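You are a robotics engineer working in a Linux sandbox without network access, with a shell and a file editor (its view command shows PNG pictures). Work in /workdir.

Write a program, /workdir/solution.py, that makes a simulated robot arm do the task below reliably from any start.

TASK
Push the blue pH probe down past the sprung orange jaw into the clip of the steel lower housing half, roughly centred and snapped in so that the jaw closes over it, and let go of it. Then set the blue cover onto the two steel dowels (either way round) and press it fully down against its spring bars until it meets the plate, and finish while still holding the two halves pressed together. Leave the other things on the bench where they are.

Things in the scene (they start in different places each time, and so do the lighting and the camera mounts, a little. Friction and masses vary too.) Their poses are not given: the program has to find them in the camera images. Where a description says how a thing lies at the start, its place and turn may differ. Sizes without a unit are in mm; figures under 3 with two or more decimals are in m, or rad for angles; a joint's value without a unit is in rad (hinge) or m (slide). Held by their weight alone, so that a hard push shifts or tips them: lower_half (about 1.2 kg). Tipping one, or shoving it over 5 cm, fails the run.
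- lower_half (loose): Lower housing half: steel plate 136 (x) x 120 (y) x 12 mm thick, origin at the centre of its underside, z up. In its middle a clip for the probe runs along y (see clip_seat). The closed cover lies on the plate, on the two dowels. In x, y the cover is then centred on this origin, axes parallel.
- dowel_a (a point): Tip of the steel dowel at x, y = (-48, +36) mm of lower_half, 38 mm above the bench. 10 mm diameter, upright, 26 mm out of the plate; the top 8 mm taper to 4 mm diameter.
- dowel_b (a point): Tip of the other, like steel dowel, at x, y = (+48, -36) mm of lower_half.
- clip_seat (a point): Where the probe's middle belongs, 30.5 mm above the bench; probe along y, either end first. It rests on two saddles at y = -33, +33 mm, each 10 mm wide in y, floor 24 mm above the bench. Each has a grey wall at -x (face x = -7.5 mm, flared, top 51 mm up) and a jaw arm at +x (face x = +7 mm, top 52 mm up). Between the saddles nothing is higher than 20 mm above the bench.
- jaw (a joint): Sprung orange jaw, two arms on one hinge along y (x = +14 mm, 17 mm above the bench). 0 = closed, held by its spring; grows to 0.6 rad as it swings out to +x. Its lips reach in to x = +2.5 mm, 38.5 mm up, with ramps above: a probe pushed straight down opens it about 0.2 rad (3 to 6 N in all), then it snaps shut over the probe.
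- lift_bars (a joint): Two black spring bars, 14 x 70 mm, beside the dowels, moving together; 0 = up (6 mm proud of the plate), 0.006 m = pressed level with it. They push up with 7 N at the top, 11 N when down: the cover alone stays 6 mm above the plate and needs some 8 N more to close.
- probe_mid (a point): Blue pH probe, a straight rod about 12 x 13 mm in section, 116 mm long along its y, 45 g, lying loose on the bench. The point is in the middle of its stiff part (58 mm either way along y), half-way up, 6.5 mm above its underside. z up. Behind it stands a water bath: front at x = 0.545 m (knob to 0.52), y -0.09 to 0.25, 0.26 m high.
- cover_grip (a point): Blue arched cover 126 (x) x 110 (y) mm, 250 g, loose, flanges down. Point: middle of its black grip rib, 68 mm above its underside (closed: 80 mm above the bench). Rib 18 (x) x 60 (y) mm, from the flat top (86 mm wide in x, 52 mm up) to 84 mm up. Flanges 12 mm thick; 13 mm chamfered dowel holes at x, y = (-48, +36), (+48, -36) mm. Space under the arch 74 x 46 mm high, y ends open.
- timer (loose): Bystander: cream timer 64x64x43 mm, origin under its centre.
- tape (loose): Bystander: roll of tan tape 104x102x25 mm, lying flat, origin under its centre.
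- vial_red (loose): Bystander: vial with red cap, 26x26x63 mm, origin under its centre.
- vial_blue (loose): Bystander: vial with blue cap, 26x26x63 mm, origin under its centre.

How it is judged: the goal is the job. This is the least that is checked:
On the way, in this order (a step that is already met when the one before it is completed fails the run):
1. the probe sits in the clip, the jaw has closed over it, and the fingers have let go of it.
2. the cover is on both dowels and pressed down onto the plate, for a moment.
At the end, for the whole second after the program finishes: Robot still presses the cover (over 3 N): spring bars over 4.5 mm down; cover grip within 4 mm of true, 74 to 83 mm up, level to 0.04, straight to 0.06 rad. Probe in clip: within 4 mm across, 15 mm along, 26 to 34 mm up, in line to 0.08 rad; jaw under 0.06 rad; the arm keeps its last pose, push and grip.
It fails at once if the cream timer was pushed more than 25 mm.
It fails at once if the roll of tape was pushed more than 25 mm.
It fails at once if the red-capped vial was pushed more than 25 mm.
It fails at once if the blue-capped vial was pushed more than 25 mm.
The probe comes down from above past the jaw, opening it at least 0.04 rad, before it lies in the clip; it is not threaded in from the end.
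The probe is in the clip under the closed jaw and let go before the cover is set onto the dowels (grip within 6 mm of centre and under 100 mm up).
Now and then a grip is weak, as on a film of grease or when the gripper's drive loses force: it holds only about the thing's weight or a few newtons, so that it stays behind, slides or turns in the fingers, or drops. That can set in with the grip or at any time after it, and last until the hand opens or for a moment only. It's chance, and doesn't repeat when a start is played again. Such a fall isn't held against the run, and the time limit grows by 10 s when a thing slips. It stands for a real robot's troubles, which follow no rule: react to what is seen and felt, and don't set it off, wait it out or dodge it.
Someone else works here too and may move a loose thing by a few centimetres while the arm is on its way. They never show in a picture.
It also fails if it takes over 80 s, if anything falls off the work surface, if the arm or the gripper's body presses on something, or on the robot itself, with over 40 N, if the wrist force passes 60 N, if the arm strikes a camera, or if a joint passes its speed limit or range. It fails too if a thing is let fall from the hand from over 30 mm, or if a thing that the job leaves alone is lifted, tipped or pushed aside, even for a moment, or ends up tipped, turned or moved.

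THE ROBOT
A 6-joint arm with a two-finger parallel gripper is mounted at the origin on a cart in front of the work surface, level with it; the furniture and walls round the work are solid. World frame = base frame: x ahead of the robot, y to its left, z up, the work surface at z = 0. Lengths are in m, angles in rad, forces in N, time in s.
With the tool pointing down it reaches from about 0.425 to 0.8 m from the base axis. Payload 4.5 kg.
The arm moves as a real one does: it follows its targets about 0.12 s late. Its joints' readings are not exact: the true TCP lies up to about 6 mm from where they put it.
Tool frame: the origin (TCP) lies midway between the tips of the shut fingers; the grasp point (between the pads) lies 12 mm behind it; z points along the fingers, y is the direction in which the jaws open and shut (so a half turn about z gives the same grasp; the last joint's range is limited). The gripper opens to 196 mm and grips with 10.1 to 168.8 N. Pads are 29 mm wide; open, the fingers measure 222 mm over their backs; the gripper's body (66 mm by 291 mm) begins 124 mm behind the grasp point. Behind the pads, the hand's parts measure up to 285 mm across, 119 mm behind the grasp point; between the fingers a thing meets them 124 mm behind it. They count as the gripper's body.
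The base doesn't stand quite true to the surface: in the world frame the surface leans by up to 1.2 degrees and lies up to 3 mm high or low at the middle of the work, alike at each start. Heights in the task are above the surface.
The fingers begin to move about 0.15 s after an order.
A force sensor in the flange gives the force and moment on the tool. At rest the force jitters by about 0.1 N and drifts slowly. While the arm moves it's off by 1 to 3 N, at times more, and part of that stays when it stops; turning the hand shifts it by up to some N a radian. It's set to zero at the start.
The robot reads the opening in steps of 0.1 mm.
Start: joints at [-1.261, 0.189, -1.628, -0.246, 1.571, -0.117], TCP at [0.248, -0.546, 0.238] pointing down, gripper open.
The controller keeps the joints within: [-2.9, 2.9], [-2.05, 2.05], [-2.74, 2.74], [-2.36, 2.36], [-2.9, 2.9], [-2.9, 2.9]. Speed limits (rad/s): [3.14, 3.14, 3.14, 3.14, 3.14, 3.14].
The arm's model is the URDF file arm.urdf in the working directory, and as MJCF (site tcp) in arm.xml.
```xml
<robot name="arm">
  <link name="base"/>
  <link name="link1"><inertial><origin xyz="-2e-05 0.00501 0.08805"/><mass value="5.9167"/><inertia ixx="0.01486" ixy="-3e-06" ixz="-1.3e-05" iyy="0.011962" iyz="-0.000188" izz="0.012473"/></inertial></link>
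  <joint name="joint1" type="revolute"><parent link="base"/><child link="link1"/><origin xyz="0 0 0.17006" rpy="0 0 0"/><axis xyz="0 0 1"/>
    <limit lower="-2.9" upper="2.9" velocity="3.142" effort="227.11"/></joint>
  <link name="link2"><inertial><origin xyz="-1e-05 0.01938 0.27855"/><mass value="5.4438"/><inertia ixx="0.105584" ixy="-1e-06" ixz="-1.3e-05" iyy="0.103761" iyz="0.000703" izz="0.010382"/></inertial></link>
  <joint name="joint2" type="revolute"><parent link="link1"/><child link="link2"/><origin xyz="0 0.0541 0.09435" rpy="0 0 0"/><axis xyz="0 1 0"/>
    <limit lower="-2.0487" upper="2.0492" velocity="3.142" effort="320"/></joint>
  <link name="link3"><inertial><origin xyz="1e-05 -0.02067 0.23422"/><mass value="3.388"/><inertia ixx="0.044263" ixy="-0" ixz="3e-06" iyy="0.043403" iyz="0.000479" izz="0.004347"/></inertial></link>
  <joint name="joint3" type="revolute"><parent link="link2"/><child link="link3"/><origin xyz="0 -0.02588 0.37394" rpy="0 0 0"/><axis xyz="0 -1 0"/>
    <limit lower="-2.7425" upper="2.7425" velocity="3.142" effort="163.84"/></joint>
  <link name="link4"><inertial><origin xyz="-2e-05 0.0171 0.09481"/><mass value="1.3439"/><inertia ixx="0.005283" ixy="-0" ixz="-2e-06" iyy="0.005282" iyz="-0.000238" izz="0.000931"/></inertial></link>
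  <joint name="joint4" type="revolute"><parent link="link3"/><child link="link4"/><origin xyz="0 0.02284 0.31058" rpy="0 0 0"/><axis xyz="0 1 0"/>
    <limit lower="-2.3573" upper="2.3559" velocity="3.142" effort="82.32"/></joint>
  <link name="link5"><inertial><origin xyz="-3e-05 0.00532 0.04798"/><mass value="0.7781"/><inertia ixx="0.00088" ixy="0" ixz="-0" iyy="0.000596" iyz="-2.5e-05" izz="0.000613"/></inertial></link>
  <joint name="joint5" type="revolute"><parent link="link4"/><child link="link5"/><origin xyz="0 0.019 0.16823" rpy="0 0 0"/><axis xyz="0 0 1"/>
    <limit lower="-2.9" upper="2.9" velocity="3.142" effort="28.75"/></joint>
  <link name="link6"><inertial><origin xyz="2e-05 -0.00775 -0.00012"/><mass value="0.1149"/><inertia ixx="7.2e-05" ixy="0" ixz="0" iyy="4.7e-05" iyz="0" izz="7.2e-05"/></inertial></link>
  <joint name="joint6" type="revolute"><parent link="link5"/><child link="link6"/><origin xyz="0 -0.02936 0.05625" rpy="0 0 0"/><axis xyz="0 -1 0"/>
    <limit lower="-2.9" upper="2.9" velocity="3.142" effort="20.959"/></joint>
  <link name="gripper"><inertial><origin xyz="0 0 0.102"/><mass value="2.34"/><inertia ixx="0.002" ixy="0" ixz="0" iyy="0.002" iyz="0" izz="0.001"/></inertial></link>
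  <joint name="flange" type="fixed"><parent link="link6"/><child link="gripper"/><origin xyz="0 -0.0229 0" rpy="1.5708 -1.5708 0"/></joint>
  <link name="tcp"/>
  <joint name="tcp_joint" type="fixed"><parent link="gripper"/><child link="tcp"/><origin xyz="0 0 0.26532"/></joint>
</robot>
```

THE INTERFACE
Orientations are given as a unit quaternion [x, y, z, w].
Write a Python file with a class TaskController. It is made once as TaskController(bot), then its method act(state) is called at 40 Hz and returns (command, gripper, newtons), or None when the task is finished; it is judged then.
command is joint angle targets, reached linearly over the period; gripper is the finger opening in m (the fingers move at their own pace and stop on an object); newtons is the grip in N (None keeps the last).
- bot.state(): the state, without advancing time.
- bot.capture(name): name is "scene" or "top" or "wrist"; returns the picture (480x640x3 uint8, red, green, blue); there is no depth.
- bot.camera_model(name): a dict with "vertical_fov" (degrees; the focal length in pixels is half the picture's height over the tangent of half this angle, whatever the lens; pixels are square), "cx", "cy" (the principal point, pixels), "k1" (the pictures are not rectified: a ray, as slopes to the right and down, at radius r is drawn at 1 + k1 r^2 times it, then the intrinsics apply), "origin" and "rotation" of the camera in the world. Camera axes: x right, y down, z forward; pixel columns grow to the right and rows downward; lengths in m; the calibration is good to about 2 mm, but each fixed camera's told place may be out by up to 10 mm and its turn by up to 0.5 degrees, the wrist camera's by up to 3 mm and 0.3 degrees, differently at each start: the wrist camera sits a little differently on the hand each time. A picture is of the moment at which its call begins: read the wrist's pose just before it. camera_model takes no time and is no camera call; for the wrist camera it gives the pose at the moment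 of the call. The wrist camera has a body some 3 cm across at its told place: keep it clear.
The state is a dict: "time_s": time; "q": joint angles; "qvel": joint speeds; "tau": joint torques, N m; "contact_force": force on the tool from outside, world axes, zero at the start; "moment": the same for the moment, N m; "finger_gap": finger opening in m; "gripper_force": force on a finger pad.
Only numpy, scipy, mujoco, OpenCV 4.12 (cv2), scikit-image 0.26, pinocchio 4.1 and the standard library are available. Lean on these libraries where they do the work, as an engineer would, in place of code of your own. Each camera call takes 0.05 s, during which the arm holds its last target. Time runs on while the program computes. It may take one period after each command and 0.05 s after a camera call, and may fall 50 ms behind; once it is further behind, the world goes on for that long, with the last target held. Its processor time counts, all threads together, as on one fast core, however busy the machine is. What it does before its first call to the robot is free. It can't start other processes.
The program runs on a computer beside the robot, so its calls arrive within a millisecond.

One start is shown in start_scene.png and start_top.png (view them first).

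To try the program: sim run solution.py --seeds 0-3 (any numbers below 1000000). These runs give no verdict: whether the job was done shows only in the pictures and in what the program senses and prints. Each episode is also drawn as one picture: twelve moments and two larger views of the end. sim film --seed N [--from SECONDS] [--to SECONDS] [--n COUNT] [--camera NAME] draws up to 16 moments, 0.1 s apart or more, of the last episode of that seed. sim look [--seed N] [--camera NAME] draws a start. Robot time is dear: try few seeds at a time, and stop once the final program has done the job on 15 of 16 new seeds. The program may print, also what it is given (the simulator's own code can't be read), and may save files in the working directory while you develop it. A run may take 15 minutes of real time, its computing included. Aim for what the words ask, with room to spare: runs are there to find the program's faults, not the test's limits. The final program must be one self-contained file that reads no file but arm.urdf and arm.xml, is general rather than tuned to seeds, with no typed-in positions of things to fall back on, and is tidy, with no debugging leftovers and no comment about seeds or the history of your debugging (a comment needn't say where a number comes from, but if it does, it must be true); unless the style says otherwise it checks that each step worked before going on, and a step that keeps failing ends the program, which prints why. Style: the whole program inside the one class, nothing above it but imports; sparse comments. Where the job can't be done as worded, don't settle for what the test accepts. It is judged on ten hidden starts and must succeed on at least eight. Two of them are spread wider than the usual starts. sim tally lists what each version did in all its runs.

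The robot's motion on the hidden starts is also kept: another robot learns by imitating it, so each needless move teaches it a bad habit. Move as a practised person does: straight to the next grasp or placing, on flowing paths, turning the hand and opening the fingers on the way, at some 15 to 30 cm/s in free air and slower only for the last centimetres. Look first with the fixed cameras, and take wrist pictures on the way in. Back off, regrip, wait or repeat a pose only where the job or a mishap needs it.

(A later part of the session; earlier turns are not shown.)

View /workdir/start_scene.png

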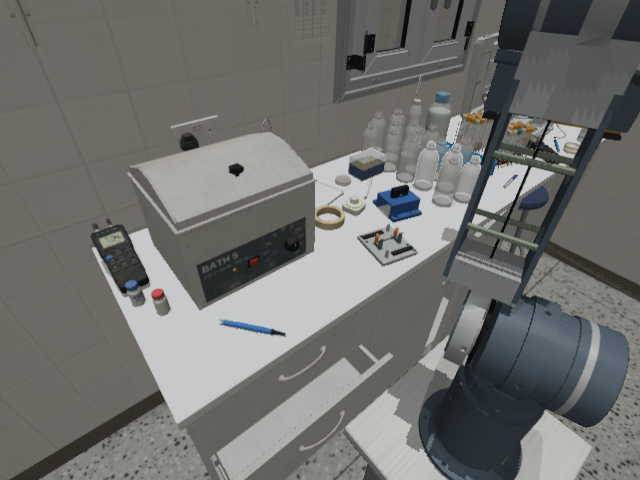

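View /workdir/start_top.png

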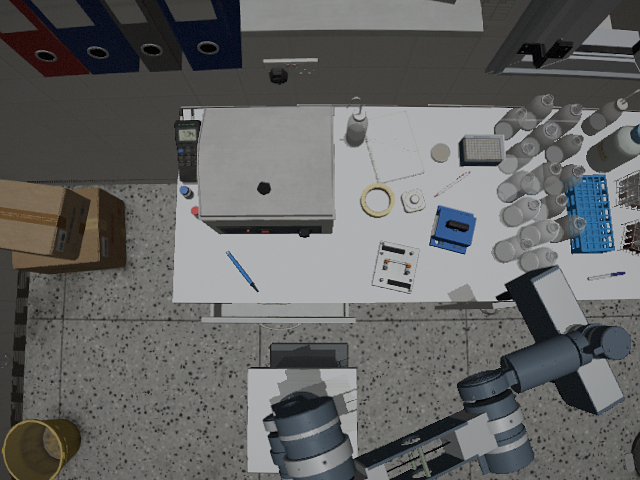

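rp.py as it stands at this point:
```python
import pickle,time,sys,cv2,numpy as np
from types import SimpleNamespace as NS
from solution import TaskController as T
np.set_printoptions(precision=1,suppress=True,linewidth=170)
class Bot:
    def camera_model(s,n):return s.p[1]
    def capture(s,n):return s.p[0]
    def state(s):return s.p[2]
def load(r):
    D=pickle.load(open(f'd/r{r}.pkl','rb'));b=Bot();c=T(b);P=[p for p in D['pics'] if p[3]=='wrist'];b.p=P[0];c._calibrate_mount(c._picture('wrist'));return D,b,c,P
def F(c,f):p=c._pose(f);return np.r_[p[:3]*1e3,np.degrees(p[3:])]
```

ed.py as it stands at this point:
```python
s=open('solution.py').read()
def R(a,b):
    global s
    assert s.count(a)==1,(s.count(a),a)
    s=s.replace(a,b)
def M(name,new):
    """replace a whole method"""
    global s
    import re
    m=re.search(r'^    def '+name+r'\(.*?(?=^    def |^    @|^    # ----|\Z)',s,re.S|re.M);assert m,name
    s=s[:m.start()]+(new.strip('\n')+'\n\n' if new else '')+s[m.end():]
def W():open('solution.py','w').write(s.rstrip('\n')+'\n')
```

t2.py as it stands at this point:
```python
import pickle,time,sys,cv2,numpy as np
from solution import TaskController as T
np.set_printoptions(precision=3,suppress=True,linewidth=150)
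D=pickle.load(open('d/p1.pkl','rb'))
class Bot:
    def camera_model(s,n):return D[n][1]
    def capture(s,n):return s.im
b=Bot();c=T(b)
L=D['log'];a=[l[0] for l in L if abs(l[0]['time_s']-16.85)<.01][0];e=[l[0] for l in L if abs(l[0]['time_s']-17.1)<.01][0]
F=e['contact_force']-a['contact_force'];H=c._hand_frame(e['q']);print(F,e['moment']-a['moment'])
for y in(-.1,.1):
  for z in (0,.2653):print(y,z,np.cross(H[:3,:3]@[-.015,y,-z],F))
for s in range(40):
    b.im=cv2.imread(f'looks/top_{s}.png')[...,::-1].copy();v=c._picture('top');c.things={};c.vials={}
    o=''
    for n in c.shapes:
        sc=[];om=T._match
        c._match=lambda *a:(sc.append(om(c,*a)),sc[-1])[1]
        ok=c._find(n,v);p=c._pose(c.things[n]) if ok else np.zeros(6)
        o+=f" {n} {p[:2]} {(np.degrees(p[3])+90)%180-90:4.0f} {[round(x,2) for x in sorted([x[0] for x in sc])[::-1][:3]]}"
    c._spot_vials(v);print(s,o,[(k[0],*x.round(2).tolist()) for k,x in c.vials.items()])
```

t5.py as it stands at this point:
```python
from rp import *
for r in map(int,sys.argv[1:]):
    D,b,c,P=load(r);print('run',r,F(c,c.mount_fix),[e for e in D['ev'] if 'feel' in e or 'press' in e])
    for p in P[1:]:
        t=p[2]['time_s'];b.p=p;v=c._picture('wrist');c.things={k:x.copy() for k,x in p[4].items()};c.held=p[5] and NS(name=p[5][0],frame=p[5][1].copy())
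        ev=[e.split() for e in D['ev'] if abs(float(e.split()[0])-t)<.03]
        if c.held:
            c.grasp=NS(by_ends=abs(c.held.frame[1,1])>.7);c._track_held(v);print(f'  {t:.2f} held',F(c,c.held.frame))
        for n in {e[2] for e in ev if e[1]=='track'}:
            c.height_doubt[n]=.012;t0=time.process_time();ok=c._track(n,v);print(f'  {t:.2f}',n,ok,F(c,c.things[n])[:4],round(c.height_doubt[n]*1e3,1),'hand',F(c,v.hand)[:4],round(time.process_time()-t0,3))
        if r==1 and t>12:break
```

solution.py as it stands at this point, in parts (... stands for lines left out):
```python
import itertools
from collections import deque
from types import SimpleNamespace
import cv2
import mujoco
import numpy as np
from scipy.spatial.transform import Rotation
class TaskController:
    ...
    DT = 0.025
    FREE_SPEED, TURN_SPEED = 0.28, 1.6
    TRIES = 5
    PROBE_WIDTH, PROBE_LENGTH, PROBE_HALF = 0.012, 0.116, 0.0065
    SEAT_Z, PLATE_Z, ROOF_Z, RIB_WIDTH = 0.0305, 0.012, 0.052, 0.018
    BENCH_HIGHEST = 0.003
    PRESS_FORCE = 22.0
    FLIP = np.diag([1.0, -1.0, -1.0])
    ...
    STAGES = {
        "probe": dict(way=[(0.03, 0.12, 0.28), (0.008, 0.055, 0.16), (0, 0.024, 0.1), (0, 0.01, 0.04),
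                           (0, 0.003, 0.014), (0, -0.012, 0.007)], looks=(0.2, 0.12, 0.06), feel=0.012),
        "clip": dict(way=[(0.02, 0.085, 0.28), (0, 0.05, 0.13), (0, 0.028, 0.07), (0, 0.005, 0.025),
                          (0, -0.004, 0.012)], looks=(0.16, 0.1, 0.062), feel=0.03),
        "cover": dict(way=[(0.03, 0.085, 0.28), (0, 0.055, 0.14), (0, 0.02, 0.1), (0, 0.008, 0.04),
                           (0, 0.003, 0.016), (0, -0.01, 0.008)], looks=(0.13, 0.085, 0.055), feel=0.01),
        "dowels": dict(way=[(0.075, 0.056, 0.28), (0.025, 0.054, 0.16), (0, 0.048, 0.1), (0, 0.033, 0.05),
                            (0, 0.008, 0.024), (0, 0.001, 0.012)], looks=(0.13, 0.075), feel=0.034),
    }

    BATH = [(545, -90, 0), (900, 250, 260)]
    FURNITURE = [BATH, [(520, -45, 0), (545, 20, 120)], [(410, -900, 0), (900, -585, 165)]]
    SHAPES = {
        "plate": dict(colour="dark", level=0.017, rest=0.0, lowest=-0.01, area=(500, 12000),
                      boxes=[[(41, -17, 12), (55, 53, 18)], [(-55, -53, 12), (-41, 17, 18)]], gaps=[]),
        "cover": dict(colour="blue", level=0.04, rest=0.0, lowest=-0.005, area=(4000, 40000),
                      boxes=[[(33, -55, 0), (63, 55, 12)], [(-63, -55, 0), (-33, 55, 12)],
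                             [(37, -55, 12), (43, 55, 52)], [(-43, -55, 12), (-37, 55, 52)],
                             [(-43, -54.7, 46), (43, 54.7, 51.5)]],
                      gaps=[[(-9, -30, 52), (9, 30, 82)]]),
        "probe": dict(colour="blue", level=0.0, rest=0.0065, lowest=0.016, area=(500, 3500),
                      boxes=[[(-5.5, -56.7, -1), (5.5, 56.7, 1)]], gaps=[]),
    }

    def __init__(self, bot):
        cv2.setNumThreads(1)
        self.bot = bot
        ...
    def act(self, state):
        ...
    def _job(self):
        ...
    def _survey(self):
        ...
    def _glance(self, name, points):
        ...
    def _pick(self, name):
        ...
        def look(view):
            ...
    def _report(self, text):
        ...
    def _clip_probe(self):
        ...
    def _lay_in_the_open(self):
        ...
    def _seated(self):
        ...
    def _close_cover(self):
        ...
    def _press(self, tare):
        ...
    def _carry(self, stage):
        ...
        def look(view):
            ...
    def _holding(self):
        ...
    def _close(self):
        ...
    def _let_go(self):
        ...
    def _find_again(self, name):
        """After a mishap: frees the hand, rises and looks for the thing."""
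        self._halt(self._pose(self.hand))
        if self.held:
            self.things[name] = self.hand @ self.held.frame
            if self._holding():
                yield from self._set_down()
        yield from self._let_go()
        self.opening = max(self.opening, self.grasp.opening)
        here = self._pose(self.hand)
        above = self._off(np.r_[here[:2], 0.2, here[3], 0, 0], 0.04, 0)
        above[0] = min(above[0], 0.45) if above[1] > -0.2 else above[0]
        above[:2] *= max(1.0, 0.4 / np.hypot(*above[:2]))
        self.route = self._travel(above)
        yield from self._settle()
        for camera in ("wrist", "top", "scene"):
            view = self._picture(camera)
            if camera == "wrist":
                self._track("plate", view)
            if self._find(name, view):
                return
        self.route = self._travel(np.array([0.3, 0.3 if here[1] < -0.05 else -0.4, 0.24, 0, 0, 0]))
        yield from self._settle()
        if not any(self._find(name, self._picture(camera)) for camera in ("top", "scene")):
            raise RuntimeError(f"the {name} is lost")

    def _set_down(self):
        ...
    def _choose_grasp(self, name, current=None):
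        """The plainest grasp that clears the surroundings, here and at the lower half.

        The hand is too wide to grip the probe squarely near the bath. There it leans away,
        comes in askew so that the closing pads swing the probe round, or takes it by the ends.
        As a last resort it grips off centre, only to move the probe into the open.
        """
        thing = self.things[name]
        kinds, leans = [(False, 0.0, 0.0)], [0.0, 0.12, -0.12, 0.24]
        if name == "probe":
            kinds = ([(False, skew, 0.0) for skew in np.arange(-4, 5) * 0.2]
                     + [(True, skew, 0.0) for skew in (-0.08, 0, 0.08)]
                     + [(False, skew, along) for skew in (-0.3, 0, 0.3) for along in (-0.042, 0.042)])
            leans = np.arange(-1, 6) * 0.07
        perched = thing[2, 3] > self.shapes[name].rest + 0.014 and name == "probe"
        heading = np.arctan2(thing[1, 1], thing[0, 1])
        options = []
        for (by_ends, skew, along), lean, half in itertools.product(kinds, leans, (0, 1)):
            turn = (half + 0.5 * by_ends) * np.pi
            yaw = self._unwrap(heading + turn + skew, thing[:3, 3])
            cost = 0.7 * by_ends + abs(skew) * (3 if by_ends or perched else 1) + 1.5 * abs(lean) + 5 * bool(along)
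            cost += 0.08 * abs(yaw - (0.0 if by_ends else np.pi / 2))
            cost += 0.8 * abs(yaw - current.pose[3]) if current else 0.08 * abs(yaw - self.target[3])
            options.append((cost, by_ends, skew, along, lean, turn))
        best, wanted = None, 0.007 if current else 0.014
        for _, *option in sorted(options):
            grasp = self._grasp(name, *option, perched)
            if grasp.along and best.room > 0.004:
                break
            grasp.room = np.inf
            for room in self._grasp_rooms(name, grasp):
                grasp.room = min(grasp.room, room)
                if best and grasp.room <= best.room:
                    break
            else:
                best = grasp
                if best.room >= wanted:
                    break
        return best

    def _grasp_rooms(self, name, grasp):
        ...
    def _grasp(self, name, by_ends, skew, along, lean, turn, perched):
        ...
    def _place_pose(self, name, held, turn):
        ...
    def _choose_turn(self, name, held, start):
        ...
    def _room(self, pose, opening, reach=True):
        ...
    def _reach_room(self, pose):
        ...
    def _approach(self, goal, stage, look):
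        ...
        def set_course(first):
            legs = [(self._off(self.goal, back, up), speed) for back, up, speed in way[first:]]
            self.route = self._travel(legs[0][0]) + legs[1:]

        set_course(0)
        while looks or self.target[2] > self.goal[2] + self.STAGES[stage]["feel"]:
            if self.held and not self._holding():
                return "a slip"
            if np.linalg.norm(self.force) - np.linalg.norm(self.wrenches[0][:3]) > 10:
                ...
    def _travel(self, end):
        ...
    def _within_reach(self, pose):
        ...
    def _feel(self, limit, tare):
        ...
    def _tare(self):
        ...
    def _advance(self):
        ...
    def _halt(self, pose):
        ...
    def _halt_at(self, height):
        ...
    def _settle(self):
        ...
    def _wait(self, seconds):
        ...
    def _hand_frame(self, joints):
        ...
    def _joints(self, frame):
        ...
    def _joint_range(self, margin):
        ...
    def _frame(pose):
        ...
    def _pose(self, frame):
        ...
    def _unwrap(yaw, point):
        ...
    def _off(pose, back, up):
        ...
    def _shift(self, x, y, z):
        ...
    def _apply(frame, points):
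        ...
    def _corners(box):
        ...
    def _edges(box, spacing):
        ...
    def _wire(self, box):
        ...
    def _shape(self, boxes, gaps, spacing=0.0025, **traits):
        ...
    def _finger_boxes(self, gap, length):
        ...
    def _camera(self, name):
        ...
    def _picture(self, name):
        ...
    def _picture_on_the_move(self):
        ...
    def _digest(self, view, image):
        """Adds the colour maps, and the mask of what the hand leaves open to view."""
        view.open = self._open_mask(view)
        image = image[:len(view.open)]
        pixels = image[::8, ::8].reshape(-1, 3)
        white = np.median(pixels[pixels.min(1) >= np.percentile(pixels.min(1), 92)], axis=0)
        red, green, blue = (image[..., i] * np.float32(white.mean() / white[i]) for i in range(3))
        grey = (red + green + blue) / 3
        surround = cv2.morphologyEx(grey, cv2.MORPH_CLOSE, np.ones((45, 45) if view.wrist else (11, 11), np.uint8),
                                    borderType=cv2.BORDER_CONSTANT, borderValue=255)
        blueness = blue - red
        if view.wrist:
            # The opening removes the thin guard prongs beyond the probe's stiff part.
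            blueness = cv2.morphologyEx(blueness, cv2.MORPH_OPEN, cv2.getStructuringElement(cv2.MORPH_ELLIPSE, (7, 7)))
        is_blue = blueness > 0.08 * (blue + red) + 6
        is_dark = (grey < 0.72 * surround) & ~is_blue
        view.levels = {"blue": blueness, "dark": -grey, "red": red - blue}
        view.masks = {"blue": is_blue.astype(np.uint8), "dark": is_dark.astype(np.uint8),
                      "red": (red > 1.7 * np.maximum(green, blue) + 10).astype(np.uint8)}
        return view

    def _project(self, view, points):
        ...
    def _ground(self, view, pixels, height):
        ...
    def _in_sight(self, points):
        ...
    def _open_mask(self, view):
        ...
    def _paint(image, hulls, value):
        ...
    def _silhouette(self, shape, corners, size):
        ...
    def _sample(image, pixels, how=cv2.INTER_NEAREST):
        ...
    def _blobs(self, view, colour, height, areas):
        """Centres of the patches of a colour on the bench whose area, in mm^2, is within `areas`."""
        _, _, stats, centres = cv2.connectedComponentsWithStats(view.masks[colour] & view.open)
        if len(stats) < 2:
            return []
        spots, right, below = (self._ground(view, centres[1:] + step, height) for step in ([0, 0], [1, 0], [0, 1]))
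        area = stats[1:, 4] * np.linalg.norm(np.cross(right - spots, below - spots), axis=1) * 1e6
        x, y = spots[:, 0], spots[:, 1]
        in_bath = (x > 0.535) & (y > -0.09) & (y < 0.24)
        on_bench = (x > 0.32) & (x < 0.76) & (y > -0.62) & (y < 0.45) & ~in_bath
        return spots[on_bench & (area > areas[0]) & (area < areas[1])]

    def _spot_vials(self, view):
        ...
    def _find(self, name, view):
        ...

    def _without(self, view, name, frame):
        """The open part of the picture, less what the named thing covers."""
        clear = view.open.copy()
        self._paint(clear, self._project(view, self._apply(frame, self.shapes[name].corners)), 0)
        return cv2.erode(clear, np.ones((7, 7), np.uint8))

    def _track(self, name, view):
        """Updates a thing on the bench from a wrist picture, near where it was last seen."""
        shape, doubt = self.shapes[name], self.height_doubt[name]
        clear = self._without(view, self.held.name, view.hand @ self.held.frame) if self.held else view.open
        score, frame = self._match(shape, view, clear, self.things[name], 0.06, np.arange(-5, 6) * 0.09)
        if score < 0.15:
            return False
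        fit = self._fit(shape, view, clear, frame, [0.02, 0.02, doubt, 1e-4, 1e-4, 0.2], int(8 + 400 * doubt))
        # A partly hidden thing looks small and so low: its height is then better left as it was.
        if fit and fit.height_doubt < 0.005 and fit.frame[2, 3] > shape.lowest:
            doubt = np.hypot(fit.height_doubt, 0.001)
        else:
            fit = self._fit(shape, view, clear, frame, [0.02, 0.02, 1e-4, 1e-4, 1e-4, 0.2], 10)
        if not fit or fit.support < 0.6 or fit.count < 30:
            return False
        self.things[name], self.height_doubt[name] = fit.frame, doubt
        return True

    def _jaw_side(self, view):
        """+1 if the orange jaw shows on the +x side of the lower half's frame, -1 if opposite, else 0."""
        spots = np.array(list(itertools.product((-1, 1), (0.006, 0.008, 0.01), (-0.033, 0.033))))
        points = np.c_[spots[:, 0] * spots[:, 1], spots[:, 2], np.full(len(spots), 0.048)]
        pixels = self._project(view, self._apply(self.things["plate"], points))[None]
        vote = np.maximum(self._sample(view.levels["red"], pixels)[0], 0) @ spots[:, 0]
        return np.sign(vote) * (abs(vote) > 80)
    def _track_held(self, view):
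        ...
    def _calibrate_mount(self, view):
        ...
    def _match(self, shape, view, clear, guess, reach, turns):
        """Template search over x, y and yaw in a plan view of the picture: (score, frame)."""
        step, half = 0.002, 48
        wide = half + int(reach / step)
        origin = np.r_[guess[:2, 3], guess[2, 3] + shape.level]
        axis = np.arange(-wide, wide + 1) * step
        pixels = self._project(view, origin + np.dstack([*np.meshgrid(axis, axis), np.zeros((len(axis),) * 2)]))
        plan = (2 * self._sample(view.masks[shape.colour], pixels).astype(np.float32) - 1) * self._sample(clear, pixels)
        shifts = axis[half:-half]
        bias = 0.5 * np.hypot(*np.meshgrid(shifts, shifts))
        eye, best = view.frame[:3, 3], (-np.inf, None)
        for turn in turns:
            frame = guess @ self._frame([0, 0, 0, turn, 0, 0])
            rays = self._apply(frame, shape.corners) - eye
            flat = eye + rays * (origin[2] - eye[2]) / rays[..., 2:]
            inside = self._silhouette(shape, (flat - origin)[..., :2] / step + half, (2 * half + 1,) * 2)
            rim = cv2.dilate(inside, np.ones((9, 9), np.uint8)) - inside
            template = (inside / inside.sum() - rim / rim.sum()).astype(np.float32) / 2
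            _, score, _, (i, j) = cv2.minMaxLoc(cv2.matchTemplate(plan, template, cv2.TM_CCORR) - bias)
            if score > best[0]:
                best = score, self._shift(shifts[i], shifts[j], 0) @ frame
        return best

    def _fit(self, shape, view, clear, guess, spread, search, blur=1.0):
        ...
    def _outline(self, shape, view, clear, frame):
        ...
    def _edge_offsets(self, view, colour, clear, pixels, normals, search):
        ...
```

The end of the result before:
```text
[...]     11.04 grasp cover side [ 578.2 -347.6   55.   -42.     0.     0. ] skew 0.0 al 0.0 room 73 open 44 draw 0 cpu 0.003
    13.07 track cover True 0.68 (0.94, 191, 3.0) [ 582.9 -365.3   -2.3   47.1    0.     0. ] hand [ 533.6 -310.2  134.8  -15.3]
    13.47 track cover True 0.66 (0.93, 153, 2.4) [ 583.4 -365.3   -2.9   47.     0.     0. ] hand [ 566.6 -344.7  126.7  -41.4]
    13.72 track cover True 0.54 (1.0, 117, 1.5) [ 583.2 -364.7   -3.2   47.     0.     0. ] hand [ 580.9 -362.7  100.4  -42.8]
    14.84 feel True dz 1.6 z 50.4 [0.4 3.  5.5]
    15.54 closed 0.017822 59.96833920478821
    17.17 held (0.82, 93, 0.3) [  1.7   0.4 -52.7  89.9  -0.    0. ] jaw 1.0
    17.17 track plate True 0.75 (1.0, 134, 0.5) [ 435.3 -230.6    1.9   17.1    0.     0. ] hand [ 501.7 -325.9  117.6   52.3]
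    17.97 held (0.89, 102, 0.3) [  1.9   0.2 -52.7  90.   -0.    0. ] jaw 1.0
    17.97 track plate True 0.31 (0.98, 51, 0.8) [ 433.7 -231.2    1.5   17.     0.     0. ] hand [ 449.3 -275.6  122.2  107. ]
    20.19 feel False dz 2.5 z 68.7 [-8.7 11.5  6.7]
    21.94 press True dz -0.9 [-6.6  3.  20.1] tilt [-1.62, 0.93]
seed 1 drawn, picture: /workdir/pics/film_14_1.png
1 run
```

```bash
cd /workdir; cat > t7.py <<'E'
from rp import *
o=[]
for a in sys.argv[1:]:
    r,t,n=a.split(':');D,b,c,P=load(r);p=b.p=min(P,key=lambda p:abs(p[2]['time_s']-float(t)));v=c._picture('wrist')
    c.things={k:x.copy() for k,x in p[4].items()};c.held=p[5] and NS(name=p[5][0],frame=p[5][1].copy());sh=c.shapes[n]
    cl=c._without(v,c.held.name,v.hand@c.held.frame) if c.held else v.open
    sc,f=c._match(sh,v,cl,c.things[n],.06,np.arange(-5,6)*.09);print(a,sc,F(c,f),F(c,c.things[n]))
    im=p[0][:len(cl)].copy();m=np.dstack([v.masks[sh.colour]*255,cl*80,cl*0])
    for fr,col in((f,(255,0,0)),(c.things[n],(0,255,0))):
        for h in c._project(v,c._apply(fr,sh.corners)):cv2.polylines(im,[cv2.convexHull(h.astype(np.int32))],True,col)
    o.append(cv2.resize(np.hstack([im,m]),(1280,290)))
cv2.imwrite('m.png',np.vstack(o)[...,::-1])
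E
python t7.py 5:15.8:plate 6:26.66:plate 7:21.12:plate 6:18.03:plate 5:7.03:plate
```

View /workdir/m.png

```text
5:15.8:plate 0.283004880765224 [ 443.6 -266.3    1.9 -196.5   -0.    -0. ] [ 449.6 -278.3    1.9 -186.2   -0.    -0. ]
6:26.66:plate 0.3425236201470567 [ 468.5 -172.2    2.2 -201.9   -0.    -0. ] [ 466.5 -188.2    2.2 -196.7   -0.    -0. ]
7:21.12:plate 0.3086696286592719 [ 488.7 -253.2   -0.4 -210.7   -0.     0. ] [ 484.7 -269.2   -0.4 -200.4   -0.     0. ]
6:18.03:plate 0.26165517618288714 [ 520.8 -186.3   -0.8 -201.3    0.    -0. ] [ 462.8 -198.3   -0.8 -196.2    0.    -0. ]
5:7.03:plate 0.2740012607538325 [ 447.4 -251.8   -0.4 -196.8   -0.     0. ] [ 451.4 -279.8   -0.4 -186.5   -0.     0. ]
```

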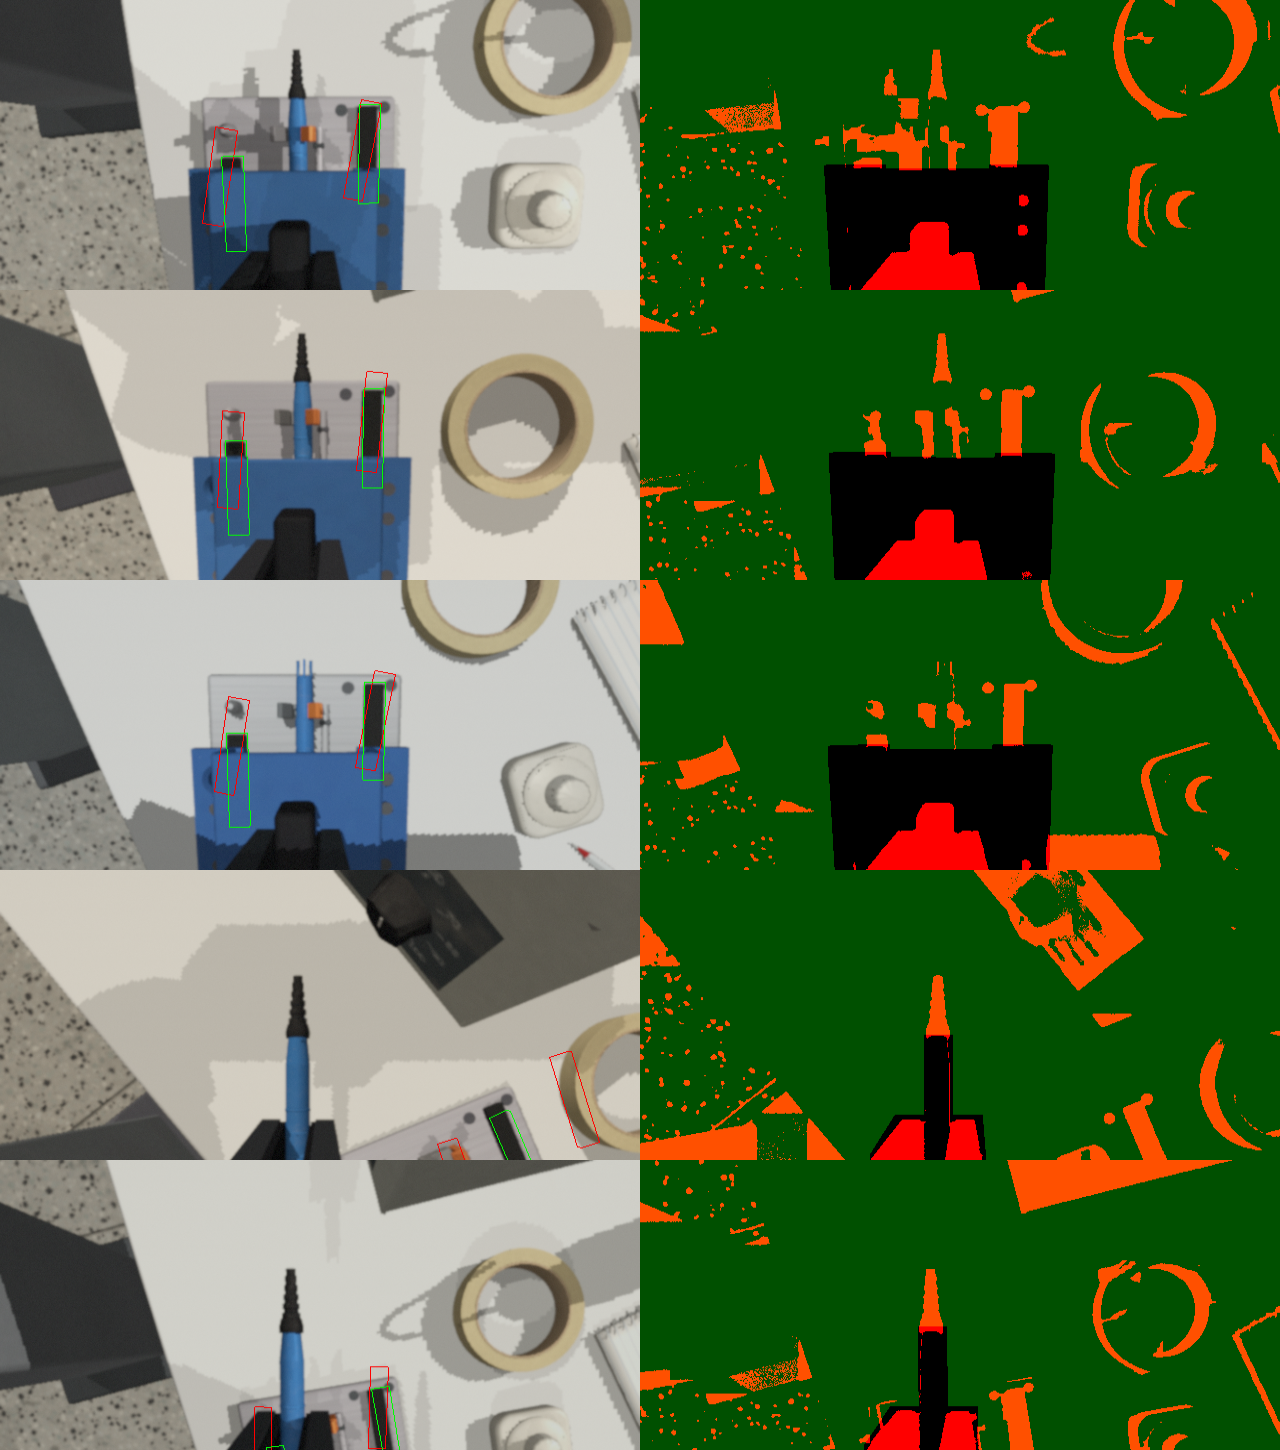

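```bash
cd /workdir; python - <<'E'
from ed import *
M('_track','''
    def _track(self, name, view):
        """Updates a thing on the bench from a wrist picture, near where it was last seen."""
        shape, doubt = self.shapes[name], self.height_doubt[name]
        clear = self._without(view, self.held.name, view.hand @ self.held.frame) if self.held else view.open
        match = self._match(shape, view, clear, self.things[name], 0.06, np.arange(-5, 6) * 0.09)[1]
        best = None
        for guess in (match, self.things[name]):
            fit = self._fit(shape, view, clear, guess, [0.02, 0.02, doubt, 1e-4, 1e-4, 0.2], int(12 + 300 * doubt))
            # A partly hidden thing looks small and so low: its height is then better left as it was.
            if fit and (fit.height_doubt > 0.005 or fit.frame[2, 3] < shape.lowest):
                fit = self._fit(shape, view, clear, guess, [0.02, 0.02, 1e-4, 1e-4, 1e-4, 0.2], 12)
                if fit:
                    fit.height_doubt = doubt
            if fit and fit.support > shape.support and fit.count > 36 and (not best or fit.support > best.support + 0.02):
                best = fit
        if best:
            self.things[name], self.height_doubt[name] = best.frame, np.hypot(best.height_doubt, 0.001)
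        return best is not None
''')
R("lowest=-0.01,","lowest=-0.01, support=0.86,")
R("lowest=-0.005,","lowest=-0.006, support=0.75,")
R("lowest=0.016,","lowest=0.016, support=0.75,")
R('''        view.open = self._open_mask(view)
''','''        view.open = self._open_mask(view)
''')
R('''        is_dark = (grey < 0.72 * surround) & ~is_blue
''','''        darkness = np.clip((0.85 - grey / (surround + 1)) / 0.45, 0, 1) * ~is_blue
''')
R('''        view.masks = {"blue": is_blue.astype(np.uint8), "dark": is_dark.astype(np.uint8),
                      "red": (red > 1.7 * np.maximum(green, blue) + 10).astype(np.uint8)}
''','''        view.masks = {"blue": is_blue.astype(np.float32), "dark": darkness,
                      "red": (red > 1.5 * np.maximum(green, blue) + 10).astype(np.float32)}
''')
R("view.masks[colour] & view.open","(view.masks[colour] > 0.4) & view.open")
R("pixels).astype(np.float32) - 1)","pixels) - 1)")
R("if np.linalg.norm(self.force) - np.linalg.norm(self.wrenches[0][:3]) > 10:","if np.linalg.norm(np.maximum(self.force - self.wrenches[0][:3], [-np.inf, -np.inf, 0])) > 13:")
R("cost += 0.8 * abs(yaw - current.pose[3]) if current else 0.08 * abs(yaw - self.target[3])",
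  "cost += 0.08 * abs(yaw - self.target[3])\n            if current:\n                cost += 1.2 * abs(yaw - current.pose[3]) + 1.6 * abs(lean + current.pose[4])")
R("np.r_[here[:2], 0.2, here[3], 0, 0], 0.04, 0)","np.r_[here[:2], 0.165, here[3], 0, 0], 0.035, 0)")
W()
E
cat > t8.py <<'E'
from rp import *
for r in map(int,sys.argv[1:]):
    D,b,c,P=load(r);print('run',r)
    of=c._fit;lg=[]
    def fit(*a):
        f=of(*a);lg.append(f and (round(float(f.support),2),int(f.count)));return f
    c._fit=fit
    for p in P[1:]:
        t=p[2]['time_s'];b.p=p;t0=time.process_time();v=c._picture('wrist');c.things={k:x.copy() for k,x in p[4].items()};c.held=p[5] and NS(name=p[5][0],frame=p[5][1].copy())
        ev=[e for e in D['ev'] if abs(float(e.split()[0])-t)<.03 and e.split()[1]=='track']
        if c.held and c.held.name=='cover':
            o=''
            for sp in [0.002, 0.01, 0.0003, 1e-4, 1e-4, 0.02], [0.002, 0.02, 0.03, 0.2, 1e-4, 0.02]:
                f=of(c.shapes['cover'],v,v.open,v.hand@c.held.frame,sp,24);o+=f' {f.support:.2f} {F(c,np.linalg.inv(v.hand)@f.frame)}'
            print(f'  {t:.2f} held',o)
        for e in ev:
            n=e.split()[2];c.height_doubt[n]=.008 if t<5 or n!='plate' else .002;lg.clear();ok=c._track(n,v)
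            old=np.array(e.split('[')[1].split(']')[0].split(),float);new=F(c,c.things[n])
            if str(ok)!=e.split()[3] or not ok or np.abs(old-new)[:2].max()>1.5:print(f'  {t:.2f}',n,ok,lg,new[:4],'was',e.split()[3],old[:4],round(time.process_time()-t0,3))
E
python t8.py 3 4 5 6 7 8; python t2.py | tail -40 | awk '{print}' | cut -c1-150 | sed -n '1p;7p;11p;21p;26p;35p;36p'; python t2.py | grep -c "\[0. 0.\]"
```

```text
run 3
  1.41 plate True [(1.0, 96), (1.0, 97)] [ 473.7 -243.    -2.    -0.3] was True [ 473.8 -254.3   -2.5   -0.4] 0.025
  2.56 probe True [(0.94, 78), (0.93, 77), None] [446.5  40.9   9.5 172.6] was True [446.7  43.    5.  172.6] 0.025
  13.83 held  0.77 [  1.2   0.8 -52.   90.   -0.    0. ] 0.86 [  0.2   0.8 -50.8  89.8  -0.    1.5]
  14.56 held  0.94 [  1.3   0.3 -52.   89.9  -0.    0. ] 0.95 [  0.5   0.3 -52.6  89.9   0.    1.1]
run 4
  15.88 held  0.99 [ -0.1   0.9 -52.  -90.1  -0.    0. ] 0.99 [  0.5   0.8 -51.  -90.1   0.    0.6]
  16.21 held  0.89 [ -0.1   0.9 -52.  -90.1  -0.    0. ] 0.95 [  0.4   0.9 -52.6 -90.1   0.    0.9]
run 5
  7.03 plate True [(1.0, 49), (1.0, 49)] [ 446.4 -278.8   -0.4 -186.2] was False [ 451.4 -279.8   -0.4 -186.5] 0.024
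  15.15 held  0.93 [  0.9   0.9 -52.7  89.9  -0.    0. ] 0.96 [  0.5   0.8 -51.7  89.8   0.    1.1]
  15.80 held  0.95 [  1.2   0.7 -52.6  89.9  -0.    0. ] 0.96 [  0.8   0.7 -52.1  89.8   0.    0.9]
  15.80 plate True [(1.0, 49), (1.0, 49)] [ 447.8 -278.4    1.2 -186.3] was False [ 449.6 -278.3    1.9 -186.2] 0.032
run 6
  1.53 plate True [(1.0, 98), (1.0, 98)] [ 466.4 -187.4   -3.2 -196.8] was True [ 462.8 -198.3   -0.8 -196.2] 0.025
  12.63 plate False [None, None] [ 462.8 -198.3   -0.8 -196.2] was False [ 462.8 -198.3   -0.8 -196.2] 0.017
  12.63 probe True [(0.93, 91), (0.91, 89), (0.93, 91), (0.91, 89)] [472.3 209.1  24.7  90.1] was True [475.4 209.6   9.5  90.1] 0.042
  18.03 plate True [(0.56, 35), (1.0, 40)] [ 462.8 -188.6   -0.9 -196.4] was False [ 462.8 -198.3   -0.8 -196.2] 0.022
  25.98 held  0.91 [  1.    0.5 -52.7  89.8  -0.    0. ] 0.95 [ -0.1   0.5 -53.4  89.8  -0.    1.6]
  26.66 held  0.81 [  1.6   0.1 -52.7  89.9  -0.    0. ] 0.95 [  0.1   0.2 -54.8  90.    0.    1.5]
  26.66 plate True [(0.52, 45), (1.0, 54)] [ 465.  -188.     1.  -196.6] was False [ 466.5 -188.2    2.2 -196.7] 0.032
run 7
  12.42 cover False [None, None] [ 470.  -485.7    3.    12. ] was False [ 470.  -485.7    3.    12. ] 0.017
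  16.99 plate False [(0.26, 8), None] [ 484.  -269.1    0.1 -200.3] was False [ 484.  -269.1    0.1 -200.3] 0.021
  20.79 held  0.99 [  0.2   1.1 -52.7 -89.9   0.    0. ] 0.98 [  0.7   1.  -51.2 -89.8   0.    0.3]
  21.12 held  0.92 [  0.2   1.1 -52.7 -89.9   0.    0. ] 0.93 [  0.6   1.1 -52.7 -89.9  -0.    0.5]
  21.12 plate True [(1.0, 52), (1.0, 52)] [ 484.  -269.2   -0.3 -200.4] was False [ 484.7 -269.2   -0.4 -200.4] 0.034
run 8
  8.44 plate False [(0.47, 15), (0.26, 10)] [ 436.  -232.5   -0.4   16.9] was False [ 436.  -232.5   -0.4   16.9] 0.021
  17.17 held  0.82 [  1.7   0.4 -52.7  89.9  -0.    0. ] 0.84 [  1.    0.3 -52.2  90.   -0.    1.1]
  17.97 held  0.89 [  1.9   0.2 -52.7  90.   -0.    0. ] 0.96 [  1.2   0.2 -53.   90.1  -0.    1. ]
0  plate [ 0.473 -0.287]  -24 [0.73, 0.39, 0.31] cover [ 0.447 -0.506]    6 [0.82] probe [0.409 0.259]  -42 [0.8, 0.18] [('r', 0.59, 0.3), ('b', 0.66,
6  plate [ 0.475 -0.161]   -6 [0.72, 0.23, 0.2] cover [ 0.472 -0.349]  -66 [0.81] probe [0.548 0.243]  -12 [0.81, 0.23] [('r', 0.63, 0.36), ('b', 0.69
10  plate [ 0.484 -0.156]  -12 [0.68, 0.35, 0.31] cover [ 0.462 -0.358]   36 [0.85] probe [0.426 0.066]   54 [0.74, 0.17] [('r', 0.59, 0.37), ('b', 0.
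20  plate [ 0.479 -0.228]    0 [0.63, 0.62, 0.62] cover [ 0.473 -0.416]   54 [0.53] probe [0.474 0.038]   -6 [0.83, 0.17] [('r', 0.56, 0.38), ('b', 0.
25  plate [ 0.453 -0.262]   -6 [0.66, 0.22, 0.18] cover [ 0.517 -0.437]   66 [0.82] probe [ 0.438 -0.014]  -18 [0.82, 0.17] [('r', 0.63, 0.34), ('b', 
34  plate [ 0.496 -0.264]    6 [0.7, 0.25, 0.2] cover [ 0.578 -0.455]   30 [0.83] probe [0.461 0.108]   72 [0.76, 0.16] [('r', 0.58, 0.36), ('b', 0.66
35  plate [ 0.451 -0.255]   18 [0.66, 0.17, 0.15] cover [ 0.523 -0.407]  -66 [0.78] probe [0.448 0.048]   78 [0.76, 0.23, 0.16] [('b', 0.66, 0.33)]
0
```

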